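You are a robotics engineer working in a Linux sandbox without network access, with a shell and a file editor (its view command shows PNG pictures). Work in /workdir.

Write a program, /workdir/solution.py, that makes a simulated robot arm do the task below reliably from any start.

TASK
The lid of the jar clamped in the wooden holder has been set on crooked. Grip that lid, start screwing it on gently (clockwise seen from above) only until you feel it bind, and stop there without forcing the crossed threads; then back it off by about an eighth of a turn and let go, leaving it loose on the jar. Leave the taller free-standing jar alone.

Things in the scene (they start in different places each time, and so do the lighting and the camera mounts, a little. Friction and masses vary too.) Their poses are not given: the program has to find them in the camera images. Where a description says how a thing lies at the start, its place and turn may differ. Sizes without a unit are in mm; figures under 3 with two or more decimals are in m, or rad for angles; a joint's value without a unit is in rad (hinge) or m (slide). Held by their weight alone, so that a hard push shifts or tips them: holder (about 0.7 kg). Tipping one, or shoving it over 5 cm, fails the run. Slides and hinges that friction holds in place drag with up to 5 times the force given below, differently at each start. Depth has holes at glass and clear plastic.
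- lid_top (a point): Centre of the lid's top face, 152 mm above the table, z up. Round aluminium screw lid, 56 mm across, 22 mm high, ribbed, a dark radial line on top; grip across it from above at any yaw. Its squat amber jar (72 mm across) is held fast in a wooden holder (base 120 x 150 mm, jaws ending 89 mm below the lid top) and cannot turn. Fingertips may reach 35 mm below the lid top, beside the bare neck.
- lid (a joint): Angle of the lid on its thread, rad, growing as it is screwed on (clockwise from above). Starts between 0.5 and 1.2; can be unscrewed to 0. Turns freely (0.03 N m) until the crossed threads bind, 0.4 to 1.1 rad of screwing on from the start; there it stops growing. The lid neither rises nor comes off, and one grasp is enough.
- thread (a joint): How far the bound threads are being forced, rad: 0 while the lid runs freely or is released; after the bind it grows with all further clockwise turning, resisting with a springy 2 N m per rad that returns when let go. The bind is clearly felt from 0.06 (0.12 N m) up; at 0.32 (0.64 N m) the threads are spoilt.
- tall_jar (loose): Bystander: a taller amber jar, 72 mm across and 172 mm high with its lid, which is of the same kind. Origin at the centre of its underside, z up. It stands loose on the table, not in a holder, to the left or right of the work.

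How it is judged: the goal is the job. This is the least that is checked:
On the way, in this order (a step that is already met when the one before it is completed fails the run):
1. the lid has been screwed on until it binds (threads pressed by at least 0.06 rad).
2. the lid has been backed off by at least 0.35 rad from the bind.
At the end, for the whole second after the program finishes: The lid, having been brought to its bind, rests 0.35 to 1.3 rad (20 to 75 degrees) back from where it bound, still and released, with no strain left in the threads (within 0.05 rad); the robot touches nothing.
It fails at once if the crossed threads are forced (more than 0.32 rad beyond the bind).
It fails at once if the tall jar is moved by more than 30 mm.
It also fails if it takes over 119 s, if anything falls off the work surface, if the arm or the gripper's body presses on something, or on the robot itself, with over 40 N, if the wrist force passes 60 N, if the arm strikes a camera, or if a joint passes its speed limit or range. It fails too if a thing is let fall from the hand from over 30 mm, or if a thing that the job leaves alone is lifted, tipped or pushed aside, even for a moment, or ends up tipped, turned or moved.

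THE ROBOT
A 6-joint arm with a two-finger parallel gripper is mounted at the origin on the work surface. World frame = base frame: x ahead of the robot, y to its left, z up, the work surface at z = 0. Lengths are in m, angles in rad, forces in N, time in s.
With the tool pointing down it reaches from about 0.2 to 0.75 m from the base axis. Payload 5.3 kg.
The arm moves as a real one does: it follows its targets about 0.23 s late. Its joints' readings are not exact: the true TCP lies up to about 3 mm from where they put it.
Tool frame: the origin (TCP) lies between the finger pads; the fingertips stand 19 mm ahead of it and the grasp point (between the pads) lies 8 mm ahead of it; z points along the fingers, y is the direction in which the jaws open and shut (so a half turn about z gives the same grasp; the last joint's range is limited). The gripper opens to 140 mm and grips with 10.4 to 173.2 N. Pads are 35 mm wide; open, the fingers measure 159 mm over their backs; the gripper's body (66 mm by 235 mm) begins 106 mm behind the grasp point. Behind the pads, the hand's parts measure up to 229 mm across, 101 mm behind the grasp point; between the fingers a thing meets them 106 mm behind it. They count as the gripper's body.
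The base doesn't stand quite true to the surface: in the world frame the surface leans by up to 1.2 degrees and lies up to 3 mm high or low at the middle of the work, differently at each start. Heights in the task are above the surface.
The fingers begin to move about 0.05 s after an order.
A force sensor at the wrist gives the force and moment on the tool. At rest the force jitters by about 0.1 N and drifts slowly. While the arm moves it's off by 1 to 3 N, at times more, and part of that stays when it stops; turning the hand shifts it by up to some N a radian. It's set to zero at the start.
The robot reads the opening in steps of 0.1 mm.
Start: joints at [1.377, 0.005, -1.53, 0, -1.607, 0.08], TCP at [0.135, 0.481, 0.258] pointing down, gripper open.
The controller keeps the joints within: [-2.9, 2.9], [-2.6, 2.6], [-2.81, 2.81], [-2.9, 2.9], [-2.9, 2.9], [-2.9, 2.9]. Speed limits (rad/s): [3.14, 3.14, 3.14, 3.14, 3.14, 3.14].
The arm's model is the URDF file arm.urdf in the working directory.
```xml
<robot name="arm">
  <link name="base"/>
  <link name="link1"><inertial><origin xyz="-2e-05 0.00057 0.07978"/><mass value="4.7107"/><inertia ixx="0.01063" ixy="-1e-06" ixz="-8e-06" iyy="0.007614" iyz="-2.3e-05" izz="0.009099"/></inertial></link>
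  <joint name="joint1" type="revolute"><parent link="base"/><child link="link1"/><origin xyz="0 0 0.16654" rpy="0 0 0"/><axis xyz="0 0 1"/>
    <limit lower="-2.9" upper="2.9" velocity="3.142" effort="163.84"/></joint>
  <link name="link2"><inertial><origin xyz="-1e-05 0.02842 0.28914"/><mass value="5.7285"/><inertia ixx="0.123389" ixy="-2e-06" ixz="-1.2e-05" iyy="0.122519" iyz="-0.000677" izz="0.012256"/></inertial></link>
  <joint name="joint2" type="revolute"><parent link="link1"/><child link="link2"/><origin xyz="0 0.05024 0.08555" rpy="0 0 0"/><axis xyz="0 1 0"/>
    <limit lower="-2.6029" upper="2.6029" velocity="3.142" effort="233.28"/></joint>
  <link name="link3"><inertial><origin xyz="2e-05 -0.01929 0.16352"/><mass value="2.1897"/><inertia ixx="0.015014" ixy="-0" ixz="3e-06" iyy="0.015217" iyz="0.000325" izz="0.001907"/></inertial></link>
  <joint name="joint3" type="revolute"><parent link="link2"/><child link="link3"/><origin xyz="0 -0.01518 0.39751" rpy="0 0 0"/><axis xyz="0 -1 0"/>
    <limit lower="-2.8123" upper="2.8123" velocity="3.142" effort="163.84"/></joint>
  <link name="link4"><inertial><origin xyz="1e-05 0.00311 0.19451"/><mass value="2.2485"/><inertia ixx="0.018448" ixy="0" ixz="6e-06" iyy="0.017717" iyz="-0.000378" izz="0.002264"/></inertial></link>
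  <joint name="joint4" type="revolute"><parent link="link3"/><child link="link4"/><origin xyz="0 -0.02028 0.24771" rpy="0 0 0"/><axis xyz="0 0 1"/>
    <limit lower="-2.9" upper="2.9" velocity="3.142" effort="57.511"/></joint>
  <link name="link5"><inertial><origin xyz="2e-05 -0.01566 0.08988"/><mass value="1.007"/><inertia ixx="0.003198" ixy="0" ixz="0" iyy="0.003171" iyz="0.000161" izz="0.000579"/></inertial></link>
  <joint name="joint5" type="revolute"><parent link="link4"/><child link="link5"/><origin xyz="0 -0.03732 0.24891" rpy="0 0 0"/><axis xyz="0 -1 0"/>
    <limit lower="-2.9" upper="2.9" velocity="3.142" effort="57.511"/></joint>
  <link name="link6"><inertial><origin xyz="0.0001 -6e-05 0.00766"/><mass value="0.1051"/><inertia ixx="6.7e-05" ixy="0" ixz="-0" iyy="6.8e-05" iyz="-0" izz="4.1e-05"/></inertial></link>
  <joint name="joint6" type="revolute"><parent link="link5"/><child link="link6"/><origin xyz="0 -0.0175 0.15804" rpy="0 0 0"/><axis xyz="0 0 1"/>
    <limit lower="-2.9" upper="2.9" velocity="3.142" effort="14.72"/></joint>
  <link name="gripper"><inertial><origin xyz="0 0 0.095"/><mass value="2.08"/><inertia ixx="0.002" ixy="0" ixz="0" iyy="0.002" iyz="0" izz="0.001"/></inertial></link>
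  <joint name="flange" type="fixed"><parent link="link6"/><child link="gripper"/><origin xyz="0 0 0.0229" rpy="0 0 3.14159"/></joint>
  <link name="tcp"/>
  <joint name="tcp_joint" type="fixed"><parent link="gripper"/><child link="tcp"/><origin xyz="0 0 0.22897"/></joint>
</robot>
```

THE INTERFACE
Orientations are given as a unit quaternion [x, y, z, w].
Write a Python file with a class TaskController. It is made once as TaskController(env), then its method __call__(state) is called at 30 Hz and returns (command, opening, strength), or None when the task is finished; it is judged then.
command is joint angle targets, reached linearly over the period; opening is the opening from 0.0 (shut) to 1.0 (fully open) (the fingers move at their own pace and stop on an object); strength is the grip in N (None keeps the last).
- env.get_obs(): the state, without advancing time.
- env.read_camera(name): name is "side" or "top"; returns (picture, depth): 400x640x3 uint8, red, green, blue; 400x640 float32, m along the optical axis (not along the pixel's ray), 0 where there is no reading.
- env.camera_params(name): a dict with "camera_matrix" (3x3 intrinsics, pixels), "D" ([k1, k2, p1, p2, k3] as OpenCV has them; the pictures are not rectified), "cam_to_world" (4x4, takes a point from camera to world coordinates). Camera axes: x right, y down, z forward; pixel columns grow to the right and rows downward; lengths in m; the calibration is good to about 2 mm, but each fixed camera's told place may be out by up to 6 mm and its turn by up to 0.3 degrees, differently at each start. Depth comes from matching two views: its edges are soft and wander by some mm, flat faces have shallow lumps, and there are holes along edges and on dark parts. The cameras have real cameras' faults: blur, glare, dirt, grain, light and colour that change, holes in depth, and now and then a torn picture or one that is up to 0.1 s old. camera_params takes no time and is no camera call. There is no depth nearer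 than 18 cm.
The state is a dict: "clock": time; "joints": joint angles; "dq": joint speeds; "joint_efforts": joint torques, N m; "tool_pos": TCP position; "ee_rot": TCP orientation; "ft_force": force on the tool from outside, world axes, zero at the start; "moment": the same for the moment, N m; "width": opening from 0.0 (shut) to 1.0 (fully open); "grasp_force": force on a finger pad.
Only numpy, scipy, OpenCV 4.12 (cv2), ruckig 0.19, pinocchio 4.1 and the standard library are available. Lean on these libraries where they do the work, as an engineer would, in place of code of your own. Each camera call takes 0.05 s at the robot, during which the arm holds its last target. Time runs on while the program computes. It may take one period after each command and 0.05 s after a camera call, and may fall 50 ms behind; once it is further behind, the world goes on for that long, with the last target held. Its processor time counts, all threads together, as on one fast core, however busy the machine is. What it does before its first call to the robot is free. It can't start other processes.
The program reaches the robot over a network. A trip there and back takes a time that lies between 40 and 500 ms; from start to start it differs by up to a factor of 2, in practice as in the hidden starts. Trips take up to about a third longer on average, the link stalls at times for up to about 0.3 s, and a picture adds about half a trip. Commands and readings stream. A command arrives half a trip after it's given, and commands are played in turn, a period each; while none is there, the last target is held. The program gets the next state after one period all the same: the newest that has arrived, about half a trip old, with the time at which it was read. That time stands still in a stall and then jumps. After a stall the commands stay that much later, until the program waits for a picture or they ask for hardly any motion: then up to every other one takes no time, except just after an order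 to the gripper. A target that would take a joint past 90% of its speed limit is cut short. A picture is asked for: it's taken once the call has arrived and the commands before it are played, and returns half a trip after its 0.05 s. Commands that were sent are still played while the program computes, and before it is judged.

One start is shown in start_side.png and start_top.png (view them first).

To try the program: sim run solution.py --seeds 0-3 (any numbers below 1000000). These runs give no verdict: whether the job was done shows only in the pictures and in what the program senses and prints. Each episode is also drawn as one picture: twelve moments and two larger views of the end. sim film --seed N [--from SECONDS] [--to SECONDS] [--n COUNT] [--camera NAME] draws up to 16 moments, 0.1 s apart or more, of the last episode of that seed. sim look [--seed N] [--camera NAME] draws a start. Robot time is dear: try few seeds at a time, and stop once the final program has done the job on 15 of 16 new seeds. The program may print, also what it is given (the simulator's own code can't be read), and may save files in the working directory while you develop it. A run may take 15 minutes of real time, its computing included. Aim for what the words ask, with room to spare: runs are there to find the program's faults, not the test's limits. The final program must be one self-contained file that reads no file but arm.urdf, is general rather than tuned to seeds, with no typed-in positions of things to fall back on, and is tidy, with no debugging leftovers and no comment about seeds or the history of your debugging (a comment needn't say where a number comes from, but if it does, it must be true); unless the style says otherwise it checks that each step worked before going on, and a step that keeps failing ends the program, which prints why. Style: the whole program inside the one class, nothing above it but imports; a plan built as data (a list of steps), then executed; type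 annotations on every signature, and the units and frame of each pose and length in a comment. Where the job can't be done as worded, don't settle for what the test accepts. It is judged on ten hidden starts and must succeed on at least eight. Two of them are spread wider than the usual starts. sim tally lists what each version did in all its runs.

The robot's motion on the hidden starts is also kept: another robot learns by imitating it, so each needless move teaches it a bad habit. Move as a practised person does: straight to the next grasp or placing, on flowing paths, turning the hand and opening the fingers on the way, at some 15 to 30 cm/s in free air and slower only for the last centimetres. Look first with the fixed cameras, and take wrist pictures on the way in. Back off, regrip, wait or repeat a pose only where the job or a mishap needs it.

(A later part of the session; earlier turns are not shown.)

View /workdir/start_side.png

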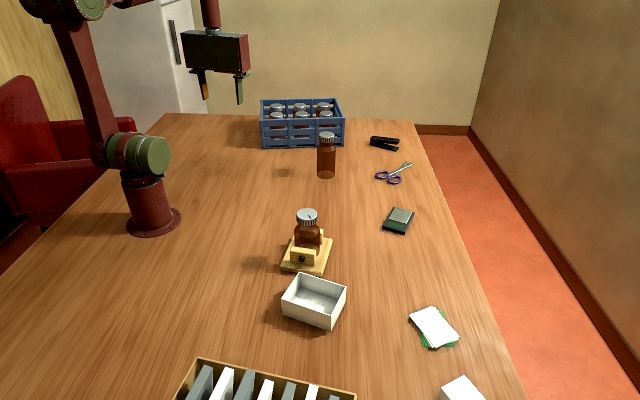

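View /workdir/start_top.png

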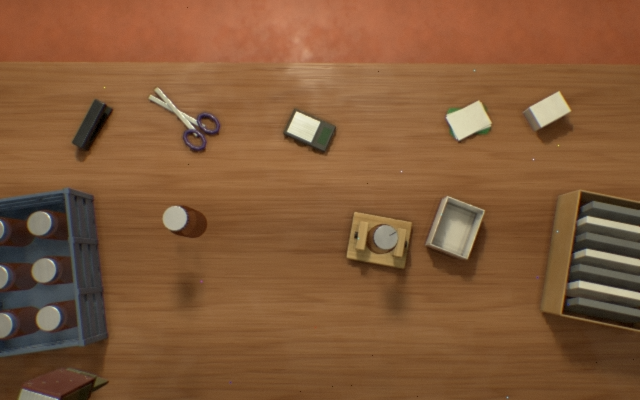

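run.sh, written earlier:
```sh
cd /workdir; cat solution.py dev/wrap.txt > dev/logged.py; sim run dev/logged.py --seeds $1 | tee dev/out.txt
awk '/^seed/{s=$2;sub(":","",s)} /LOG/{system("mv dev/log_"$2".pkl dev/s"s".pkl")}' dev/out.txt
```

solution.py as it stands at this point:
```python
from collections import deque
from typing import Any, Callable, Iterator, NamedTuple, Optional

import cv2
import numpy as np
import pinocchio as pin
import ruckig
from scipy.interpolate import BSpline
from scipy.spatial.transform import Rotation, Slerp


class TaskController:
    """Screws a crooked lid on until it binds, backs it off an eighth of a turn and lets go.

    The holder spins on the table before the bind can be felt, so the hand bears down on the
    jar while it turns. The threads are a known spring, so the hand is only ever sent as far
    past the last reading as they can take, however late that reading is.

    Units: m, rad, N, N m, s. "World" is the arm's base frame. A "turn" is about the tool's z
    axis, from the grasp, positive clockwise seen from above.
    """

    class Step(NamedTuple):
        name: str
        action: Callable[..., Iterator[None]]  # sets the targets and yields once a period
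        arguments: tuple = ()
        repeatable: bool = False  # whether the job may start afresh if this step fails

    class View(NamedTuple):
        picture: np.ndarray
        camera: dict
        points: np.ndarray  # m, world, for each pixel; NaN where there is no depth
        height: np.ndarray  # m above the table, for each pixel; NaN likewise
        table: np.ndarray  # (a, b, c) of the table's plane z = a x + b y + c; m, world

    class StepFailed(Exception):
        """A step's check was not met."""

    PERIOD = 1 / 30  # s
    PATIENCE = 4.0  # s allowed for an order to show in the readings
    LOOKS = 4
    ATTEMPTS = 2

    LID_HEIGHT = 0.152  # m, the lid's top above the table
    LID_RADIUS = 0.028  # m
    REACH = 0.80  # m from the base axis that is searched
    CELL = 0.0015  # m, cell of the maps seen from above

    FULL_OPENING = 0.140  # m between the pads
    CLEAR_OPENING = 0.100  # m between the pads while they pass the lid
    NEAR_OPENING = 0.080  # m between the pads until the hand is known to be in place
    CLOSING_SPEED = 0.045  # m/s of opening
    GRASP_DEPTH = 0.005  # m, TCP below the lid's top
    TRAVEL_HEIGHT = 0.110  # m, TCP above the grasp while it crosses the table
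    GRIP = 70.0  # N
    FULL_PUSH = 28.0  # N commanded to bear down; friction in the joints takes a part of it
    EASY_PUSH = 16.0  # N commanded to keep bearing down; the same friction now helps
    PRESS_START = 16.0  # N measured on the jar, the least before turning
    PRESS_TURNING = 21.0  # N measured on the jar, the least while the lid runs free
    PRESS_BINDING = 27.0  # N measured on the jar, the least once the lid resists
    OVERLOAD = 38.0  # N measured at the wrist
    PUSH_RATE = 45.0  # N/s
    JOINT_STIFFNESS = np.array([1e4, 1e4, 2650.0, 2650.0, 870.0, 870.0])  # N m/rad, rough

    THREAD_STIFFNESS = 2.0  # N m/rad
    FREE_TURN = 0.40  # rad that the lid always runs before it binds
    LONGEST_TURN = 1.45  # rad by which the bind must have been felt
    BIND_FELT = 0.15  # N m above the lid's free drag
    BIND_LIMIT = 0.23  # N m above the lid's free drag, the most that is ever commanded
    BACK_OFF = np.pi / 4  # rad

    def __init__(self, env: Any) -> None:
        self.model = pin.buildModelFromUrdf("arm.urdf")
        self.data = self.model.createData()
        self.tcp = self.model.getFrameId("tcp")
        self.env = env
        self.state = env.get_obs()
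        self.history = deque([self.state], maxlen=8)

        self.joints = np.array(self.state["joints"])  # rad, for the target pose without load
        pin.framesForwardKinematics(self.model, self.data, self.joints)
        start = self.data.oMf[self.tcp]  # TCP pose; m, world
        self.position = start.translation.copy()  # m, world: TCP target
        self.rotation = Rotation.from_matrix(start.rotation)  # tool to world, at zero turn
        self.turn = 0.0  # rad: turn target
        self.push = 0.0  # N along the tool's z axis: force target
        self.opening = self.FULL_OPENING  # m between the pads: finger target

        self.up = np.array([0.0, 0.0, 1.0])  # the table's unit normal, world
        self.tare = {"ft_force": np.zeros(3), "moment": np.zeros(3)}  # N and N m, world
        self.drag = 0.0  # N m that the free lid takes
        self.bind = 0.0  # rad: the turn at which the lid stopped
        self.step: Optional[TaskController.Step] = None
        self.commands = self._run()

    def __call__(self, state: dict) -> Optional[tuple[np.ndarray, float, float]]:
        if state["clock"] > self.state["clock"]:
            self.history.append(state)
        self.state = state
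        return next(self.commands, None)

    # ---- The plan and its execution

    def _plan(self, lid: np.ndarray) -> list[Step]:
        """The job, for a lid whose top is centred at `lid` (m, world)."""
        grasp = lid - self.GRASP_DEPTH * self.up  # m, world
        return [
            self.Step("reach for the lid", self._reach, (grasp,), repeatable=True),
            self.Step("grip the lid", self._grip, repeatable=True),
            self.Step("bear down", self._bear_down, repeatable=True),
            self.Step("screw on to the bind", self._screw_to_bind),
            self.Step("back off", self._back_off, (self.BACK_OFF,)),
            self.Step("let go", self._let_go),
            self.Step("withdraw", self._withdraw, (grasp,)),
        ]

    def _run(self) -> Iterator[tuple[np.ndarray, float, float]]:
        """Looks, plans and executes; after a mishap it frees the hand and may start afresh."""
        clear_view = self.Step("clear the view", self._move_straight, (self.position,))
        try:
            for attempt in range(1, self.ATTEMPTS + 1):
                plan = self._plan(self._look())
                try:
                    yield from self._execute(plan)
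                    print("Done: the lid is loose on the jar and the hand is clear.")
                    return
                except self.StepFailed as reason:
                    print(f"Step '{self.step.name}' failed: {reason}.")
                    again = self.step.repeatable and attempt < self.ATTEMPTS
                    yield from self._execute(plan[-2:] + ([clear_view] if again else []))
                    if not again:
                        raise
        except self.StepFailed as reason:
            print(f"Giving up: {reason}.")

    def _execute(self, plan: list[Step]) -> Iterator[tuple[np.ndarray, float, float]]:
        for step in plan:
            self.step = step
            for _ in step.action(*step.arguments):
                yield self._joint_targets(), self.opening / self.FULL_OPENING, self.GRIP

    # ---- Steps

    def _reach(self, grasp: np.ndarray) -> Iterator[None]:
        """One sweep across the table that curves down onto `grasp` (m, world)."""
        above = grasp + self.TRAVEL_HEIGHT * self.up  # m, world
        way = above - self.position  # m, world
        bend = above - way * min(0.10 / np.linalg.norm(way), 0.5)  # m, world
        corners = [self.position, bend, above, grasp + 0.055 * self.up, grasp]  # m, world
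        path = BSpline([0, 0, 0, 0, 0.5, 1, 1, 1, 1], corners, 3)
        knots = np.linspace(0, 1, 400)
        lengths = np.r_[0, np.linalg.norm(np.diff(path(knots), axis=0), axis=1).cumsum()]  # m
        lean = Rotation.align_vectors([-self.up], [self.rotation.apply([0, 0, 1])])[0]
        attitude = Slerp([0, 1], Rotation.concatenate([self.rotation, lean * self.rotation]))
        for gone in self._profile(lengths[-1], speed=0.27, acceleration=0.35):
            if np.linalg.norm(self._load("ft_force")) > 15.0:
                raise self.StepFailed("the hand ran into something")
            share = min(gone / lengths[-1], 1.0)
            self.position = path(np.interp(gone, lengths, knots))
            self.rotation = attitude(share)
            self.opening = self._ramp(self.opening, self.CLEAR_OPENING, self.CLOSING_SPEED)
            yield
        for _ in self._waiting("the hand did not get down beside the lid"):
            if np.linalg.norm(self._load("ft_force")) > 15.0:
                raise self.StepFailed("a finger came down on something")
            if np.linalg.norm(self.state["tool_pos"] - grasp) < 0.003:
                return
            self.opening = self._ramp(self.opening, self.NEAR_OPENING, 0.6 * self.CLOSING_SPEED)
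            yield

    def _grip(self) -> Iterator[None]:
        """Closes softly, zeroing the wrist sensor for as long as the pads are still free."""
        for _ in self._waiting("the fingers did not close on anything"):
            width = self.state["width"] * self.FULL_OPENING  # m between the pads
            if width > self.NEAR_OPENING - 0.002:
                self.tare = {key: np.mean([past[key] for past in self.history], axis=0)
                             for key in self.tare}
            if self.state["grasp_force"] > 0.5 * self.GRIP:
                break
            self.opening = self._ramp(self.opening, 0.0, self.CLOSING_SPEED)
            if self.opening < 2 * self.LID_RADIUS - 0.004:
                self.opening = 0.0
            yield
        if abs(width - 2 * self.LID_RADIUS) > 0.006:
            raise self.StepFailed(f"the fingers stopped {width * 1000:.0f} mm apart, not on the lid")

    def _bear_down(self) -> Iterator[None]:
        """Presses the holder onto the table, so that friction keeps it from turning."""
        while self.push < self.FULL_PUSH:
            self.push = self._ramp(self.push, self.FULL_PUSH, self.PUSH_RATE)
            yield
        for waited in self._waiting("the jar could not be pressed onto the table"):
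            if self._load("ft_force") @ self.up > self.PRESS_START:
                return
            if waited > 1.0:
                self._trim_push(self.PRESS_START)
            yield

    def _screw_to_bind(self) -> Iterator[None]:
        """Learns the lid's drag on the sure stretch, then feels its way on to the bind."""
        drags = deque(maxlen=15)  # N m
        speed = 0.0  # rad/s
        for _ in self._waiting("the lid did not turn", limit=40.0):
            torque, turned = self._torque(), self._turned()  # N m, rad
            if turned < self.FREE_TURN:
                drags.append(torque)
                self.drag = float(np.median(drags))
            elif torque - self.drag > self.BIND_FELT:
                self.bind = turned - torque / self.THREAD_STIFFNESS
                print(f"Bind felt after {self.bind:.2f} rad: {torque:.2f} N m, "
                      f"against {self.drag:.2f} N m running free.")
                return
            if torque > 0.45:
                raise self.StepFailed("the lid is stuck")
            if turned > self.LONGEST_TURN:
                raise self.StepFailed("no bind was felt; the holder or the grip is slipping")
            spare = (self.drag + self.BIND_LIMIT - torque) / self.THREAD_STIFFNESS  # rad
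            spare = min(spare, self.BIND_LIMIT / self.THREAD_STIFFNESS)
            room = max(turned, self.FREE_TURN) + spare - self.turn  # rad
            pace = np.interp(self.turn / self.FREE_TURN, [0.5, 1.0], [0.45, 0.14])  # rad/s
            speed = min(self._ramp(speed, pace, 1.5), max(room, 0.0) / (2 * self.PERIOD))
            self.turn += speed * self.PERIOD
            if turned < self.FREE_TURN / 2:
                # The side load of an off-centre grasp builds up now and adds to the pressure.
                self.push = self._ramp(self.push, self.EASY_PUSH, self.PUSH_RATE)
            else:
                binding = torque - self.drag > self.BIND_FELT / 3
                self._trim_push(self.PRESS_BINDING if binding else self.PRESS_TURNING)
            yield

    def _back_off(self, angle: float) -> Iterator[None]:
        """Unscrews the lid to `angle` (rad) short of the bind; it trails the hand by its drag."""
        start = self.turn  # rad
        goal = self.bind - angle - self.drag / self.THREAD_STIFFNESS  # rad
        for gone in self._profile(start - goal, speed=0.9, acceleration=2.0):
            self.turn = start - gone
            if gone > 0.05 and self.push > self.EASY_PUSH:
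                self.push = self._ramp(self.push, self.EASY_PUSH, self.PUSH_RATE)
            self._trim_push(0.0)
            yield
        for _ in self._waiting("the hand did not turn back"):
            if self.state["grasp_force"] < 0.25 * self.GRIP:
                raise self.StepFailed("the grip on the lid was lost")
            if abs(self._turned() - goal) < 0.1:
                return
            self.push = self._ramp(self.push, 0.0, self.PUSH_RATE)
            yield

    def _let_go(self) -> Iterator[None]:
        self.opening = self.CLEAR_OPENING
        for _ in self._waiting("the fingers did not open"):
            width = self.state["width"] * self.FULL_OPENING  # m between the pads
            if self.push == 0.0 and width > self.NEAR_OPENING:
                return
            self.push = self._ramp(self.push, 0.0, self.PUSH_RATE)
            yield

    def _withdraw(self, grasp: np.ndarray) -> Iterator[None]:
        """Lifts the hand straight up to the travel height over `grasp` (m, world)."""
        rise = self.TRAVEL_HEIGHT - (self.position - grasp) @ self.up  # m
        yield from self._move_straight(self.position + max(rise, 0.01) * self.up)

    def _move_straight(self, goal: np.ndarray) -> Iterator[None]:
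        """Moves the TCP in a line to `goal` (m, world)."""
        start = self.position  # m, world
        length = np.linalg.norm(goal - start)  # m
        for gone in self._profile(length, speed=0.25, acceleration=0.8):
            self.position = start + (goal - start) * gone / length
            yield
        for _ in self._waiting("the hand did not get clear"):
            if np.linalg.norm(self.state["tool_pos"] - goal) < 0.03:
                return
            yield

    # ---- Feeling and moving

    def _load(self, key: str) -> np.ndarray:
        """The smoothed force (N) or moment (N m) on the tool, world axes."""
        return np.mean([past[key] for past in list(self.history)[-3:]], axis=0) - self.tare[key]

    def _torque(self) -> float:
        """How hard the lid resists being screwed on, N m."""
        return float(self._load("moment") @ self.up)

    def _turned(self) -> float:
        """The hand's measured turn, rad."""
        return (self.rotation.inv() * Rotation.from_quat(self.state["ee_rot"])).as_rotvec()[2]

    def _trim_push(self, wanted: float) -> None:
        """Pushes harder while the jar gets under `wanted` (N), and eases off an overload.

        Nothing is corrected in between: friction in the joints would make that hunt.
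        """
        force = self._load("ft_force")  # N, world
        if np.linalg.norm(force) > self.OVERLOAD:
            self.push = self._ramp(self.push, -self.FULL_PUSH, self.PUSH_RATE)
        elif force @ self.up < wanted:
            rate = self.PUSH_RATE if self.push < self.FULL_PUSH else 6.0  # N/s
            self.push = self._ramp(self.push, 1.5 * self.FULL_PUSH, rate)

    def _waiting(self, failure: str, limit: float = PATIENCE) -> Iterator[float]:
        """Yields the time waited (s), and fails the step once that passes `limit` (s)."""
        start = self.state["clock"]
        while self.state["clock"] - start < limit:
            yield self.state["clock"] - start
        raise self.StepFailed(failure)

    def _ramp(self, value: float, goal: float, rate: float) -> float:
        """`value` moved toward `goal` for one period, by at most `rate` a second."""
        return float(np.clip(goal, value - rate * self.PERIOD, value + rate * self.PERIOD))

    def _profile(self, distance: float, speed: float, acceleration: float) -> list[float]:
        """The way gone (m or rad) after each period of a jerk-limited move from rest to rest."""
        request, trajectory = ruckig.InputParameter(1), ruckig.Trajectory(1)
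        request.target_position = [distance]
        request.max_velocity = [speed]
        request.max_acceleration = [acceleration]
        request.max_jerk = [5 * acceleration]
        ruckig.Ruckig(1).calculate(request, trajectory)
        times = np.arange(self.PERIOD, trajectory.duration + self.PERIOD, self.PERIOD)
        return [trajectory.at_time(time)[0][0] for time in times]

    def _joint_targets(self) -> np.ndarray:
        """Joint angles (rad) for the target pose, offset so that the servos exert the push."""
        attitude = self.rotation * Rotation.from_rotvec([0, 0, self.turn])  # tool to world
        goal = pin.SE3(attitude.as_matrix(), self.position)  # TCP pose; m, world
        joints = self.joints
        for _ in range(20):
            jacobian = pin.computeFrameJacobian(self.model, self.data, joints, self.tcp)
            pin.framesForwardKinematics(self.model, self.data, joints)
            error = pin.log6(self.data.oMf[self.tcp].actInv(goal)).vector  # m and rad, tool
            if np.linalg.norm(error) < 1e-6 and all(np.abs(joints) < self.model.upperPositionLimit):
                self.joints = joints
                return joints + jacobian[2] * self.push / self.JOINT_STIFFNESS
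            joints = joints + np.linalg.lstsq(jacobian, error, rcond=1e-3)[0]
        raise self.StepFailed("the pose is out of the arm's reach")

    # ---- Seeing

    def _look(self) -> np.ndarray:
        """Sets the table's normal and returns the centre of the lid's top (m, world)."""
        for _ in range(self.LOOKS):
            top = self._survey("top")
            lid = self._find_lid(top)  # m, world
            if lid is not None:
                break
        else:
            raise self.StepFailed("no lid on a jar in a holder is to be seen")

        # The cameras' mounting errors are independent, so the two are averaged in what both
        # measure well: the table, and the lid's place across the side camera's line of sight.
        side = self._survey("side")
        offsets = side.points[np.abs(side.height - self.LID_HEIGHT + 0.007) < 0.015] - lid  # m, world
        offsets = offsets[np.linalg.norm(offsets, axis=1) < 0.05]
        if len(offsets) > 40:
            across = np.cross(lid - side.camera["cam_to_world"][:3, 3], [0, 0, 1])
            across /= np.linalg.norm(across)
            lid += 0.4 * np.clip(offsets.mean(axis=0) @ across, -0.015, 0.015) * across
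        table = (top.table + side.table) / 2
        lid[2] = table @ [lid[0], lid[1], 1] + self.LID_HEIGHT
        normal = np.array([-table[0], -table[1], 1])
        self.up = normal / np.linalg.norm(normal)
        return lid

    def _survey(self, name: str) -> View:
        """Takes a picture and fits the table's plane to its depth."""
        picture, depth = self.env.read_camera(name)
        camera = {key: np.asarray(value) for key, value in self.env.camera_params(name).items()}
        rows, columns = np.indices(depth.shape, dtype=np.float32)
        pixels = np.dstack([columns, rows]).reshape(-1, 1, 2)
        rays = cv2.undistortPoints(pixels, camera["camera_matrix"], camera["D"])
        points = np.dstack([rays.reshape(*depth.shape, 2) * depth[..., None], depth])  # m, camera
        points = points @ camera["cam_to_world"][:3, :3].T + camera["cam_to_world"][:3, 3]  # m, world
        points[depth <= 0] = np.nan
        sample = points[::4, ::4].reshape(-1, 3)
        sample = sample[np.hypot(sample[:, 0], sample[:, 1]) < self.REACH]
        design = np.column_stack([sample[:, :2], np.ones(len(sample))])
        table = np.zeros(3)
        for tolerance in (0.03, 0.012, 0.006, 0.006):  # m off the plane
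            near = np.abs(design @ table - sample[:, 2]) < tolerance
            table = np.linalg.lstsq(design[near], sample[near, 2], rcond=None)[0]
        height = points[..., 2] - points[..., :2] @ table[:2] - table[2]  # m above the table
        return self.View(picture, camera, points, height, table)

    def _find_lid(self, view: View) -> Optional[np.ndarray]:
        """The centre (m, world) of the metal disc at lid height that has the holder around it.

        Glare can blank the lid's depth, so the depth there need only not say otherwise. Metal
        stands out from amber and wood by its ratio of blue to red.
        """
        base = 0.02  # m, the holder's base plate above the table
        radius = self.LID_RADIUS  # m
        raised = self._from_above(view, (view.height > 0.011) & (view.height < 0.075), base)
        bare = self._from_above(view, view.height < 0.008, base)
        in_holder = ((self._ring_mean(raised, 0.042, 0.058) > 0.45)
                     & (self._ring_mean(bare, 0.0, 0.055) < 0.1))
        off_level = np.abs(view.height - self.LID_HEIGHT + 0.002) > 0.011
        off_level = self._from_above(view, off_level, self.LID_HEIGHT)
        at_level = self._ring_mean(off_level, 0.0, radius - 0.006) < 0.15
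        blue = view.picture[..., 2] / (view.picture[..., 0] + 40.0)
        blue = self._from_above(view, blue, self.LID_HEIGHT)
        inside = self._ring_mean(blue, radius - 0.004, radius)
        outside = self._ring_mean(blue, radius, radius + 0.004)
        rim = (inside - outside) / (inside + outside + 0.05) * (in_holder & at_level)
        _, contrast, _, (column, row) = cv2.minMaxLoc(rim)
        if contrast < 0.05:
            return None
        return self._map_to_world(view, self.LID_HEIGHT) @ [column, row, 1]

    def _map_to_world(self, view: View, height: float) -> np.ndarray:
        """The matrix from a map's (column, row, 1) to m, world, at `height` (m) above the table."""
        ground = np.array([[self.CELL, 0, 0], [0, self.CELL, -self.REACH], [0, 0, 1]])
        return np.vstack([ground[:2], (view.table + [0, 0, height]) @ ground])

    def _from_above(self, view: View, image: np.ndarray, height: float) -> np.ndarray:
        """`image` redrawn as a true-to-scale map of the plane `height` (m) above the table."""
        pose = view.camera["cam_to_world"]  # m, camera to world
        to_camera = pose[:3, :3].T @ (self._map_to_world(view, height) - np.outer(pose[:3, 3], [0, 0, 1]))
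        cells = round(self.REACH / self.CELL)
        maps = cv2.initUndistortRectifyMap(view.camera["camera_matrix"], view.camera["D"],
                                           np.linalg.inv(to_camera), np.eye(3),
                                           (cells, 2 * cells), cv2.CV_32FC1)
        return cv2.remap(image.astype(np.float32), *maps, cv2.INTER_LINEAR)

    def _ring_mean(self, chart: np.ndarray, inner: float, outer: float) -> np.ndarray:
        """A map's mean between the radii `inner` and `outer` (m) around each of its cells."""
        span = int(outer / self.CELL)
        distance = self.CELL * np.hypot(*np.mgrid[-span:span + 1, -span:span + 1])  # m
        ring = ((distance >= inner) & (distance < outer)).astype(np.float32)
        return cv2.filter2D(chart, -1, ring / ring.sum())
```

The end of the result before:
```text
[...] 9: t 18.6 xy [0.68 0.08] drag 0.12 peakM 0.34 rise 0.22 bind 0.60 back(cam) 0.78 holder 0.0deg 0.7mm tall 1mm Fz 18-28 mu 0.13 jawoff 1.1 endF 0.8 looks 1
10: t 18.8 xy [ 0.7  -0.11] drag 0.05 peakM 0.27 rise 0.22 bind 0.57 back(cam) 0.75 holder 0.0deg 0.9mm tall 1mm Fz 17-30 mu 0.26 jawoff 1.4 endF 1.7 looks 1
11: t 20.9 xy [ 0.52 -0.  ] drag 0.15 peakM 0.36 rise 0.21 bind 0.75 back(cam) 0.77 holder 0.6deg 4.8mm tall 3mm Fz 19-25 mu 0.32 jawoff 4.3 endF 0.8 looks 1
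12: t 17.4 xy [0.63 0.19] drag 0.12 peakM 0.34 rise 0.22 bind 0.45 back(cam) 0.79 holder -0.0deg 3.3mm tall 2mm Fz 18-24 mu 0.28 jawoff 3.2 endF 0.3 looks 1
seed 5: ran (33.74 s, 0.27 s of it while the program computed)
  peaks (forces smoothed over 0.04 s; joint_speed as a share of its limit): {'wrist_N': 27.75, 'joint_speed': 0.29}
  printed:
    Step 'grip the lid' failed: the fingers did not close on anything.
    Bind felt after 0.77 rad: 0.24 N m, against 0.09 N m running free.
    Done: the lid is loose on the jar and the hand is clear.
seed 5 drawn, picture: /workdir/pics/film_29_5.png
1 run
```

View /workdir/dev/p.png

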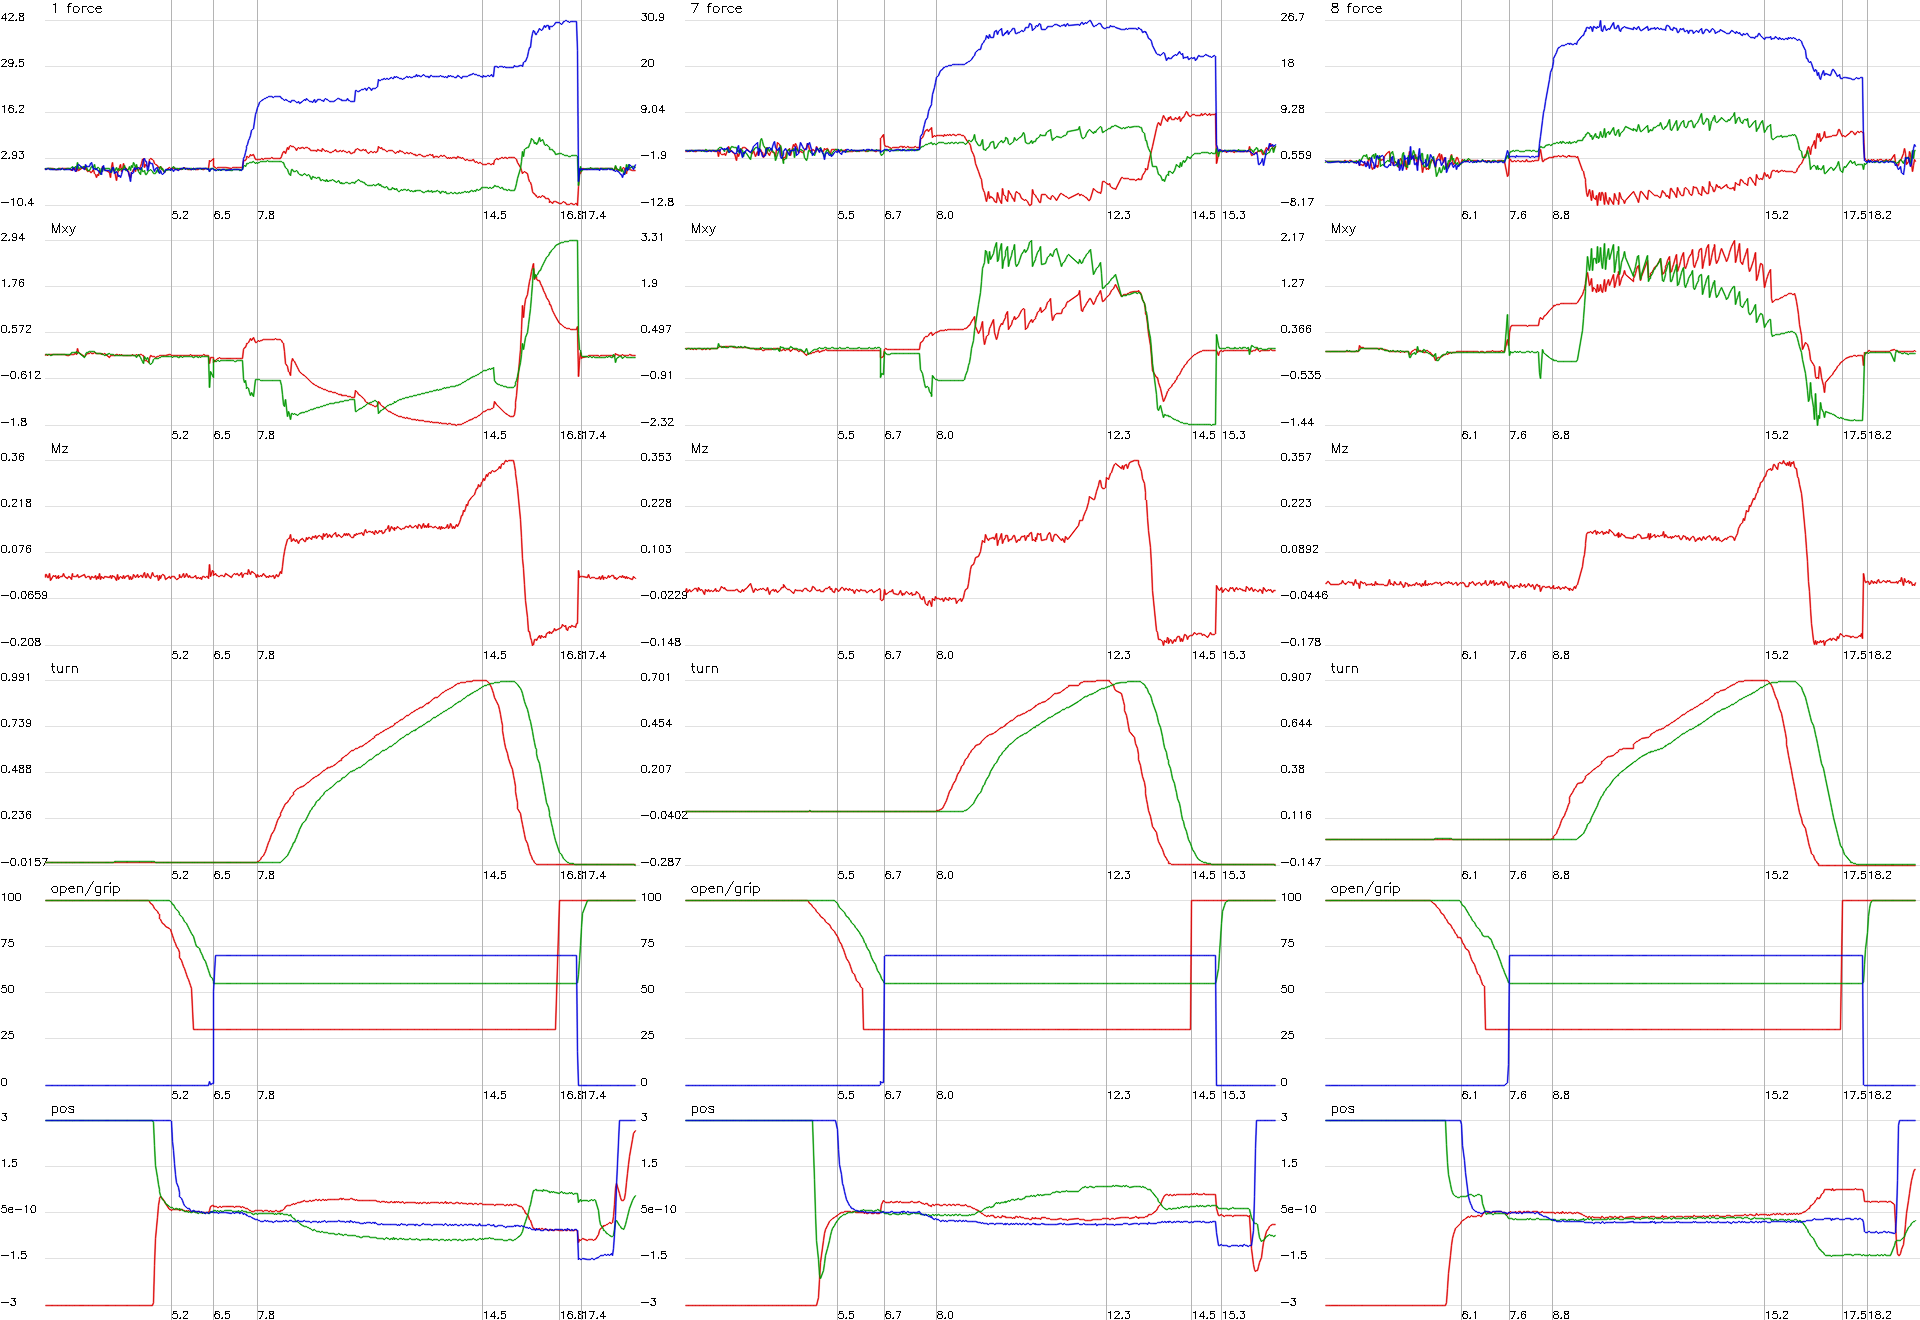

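```bash
cd /workdir; python3 - <<'E'
s=open('solution.py').read()
a=s.index("    PRESS_START = ");b=s.index("    OVERLOAD = ")
s=s[:a]+'''    PRESS_FREE = 16.0  # N measured on the jar, the least while the lid runs free
    PRESS_BINDING = 24.0  # N measured on the jar, the least once the lid resists
'''+s[b:]
s=s.replace("self.PRESS_START","self.PRESS_FREE").replace("self.PRESS_TURNING","self.PRESS_FREE")
s=s.replace('''            if gone > 0.05 and self.push > self.EASY_PUSH:
                self.push = self._ramp(self.push, self.EASY_PUSH, self.PUSH_RATE)
''','''            if self.push > self.EASY_PUSH:
                self.push = self._ramp(self.push, self.EASY_PUSH, 3 * self.PUSH_RATE)
''')
open('solution.py','w').write(s)
E
bash dev/run.sh 0-2 | grep -E "peaks|Step|Giv"; bash dev/run.sh 13-15 | grep -E "peaks|Step|Giv"; python3 dev/score.py 0 1 2 13 14 15; python3 dev/plot.py 1 13 14
```

View /workdir/dev/p.png

```text
  peaks (forces smoothed over 0.04 s; joint_speed as a share of its limit): {'wrist_N': 29.49, 'joint_speed': 0.35}
  peaks (forces smoothed over 0.04 s; joint_speed as a share of its limit): {'wrist_N': 35.55, 'joint_speed': 0.29}
  peaks (forces smoothed over 0.04 s; joint_speed as a share of its limit): {'wrist_N': 23.07, 'joint_speed': 0.34}
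  peaks (forces smoothed over 0.04 s; joint_speed as a share of its limit): {'wrist_N': 27.6, 'joint_speed': 0.29}
  peaks (forces smoothed over 0.04 s; joint_speed as a share of its limit): {'wrist_N': 27.11, 'joint_speed': 0.37}
  peaks (forces smoothed over 0.04 s; joint_speed as a share of its limit): {'wrist_N': 19.75, 'joint_speed': 0.3}
0: t 19.6 xy [ 0.49 -0.01] drag 0.10 peakM 0.32 rise 0.22 bind 0.72 back(cam) 0.79 holder 0.2deg 2.6mm tall 1mm Fz 18-29 mu 0.33 jawoff 1.3 endF 0.4 looks 1
1: t 19.1 xy [0.56 0.21] drag 0.11 peakM 0.31 rise 0.20 bind 0.82 back(cam) 0.81 holder 0.9deg 3.0mm tall 2mm Fz 18-35 mu 0.27 jawoff 2.7 endF 0.6 looks 1
2: t 17.7 xy [0.54 0.05] drag 0.09 peakM 0.32 rise 0.22 bind 0.62 back(cam) 0.77 holder -0.1deg 2.3mm tall 3mm Fz 19-23 mu 0.13 jawoff 2.1 endF 0.8 looks 1
13: t 22.5 xy [0.68 0.19] drag 0.10 peakM 0.32 rise 0.21 bind 1.02 back(cam) 0.77 holder 0.1deg 0.8mm tall 2mm Fz 17-26 mu 0.30 jawoff 1.0 endF 0.7 looks 1
14: t 19.5 xy [ 0.69 -0.01] drag 0.10 peakM 0.32 rise 0.22 bind 0.65 back(cam) 0.79 holder -0.1deg 2.7mm tall 1mm Fz 15-27 mu 0.27 jawoff 3.0 endF 1.2 looks 1
15: t 22.1 xy [0.68 0.05] drag 0.05 peakM 0.28 rise 0.22 bind 0.94 back(cam) 0.77 holder 0.0deg 1.9mm tall 1mm Fz 18-20 mu 0.27 jawoff 2.3 endF 0.8 looks 1
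```

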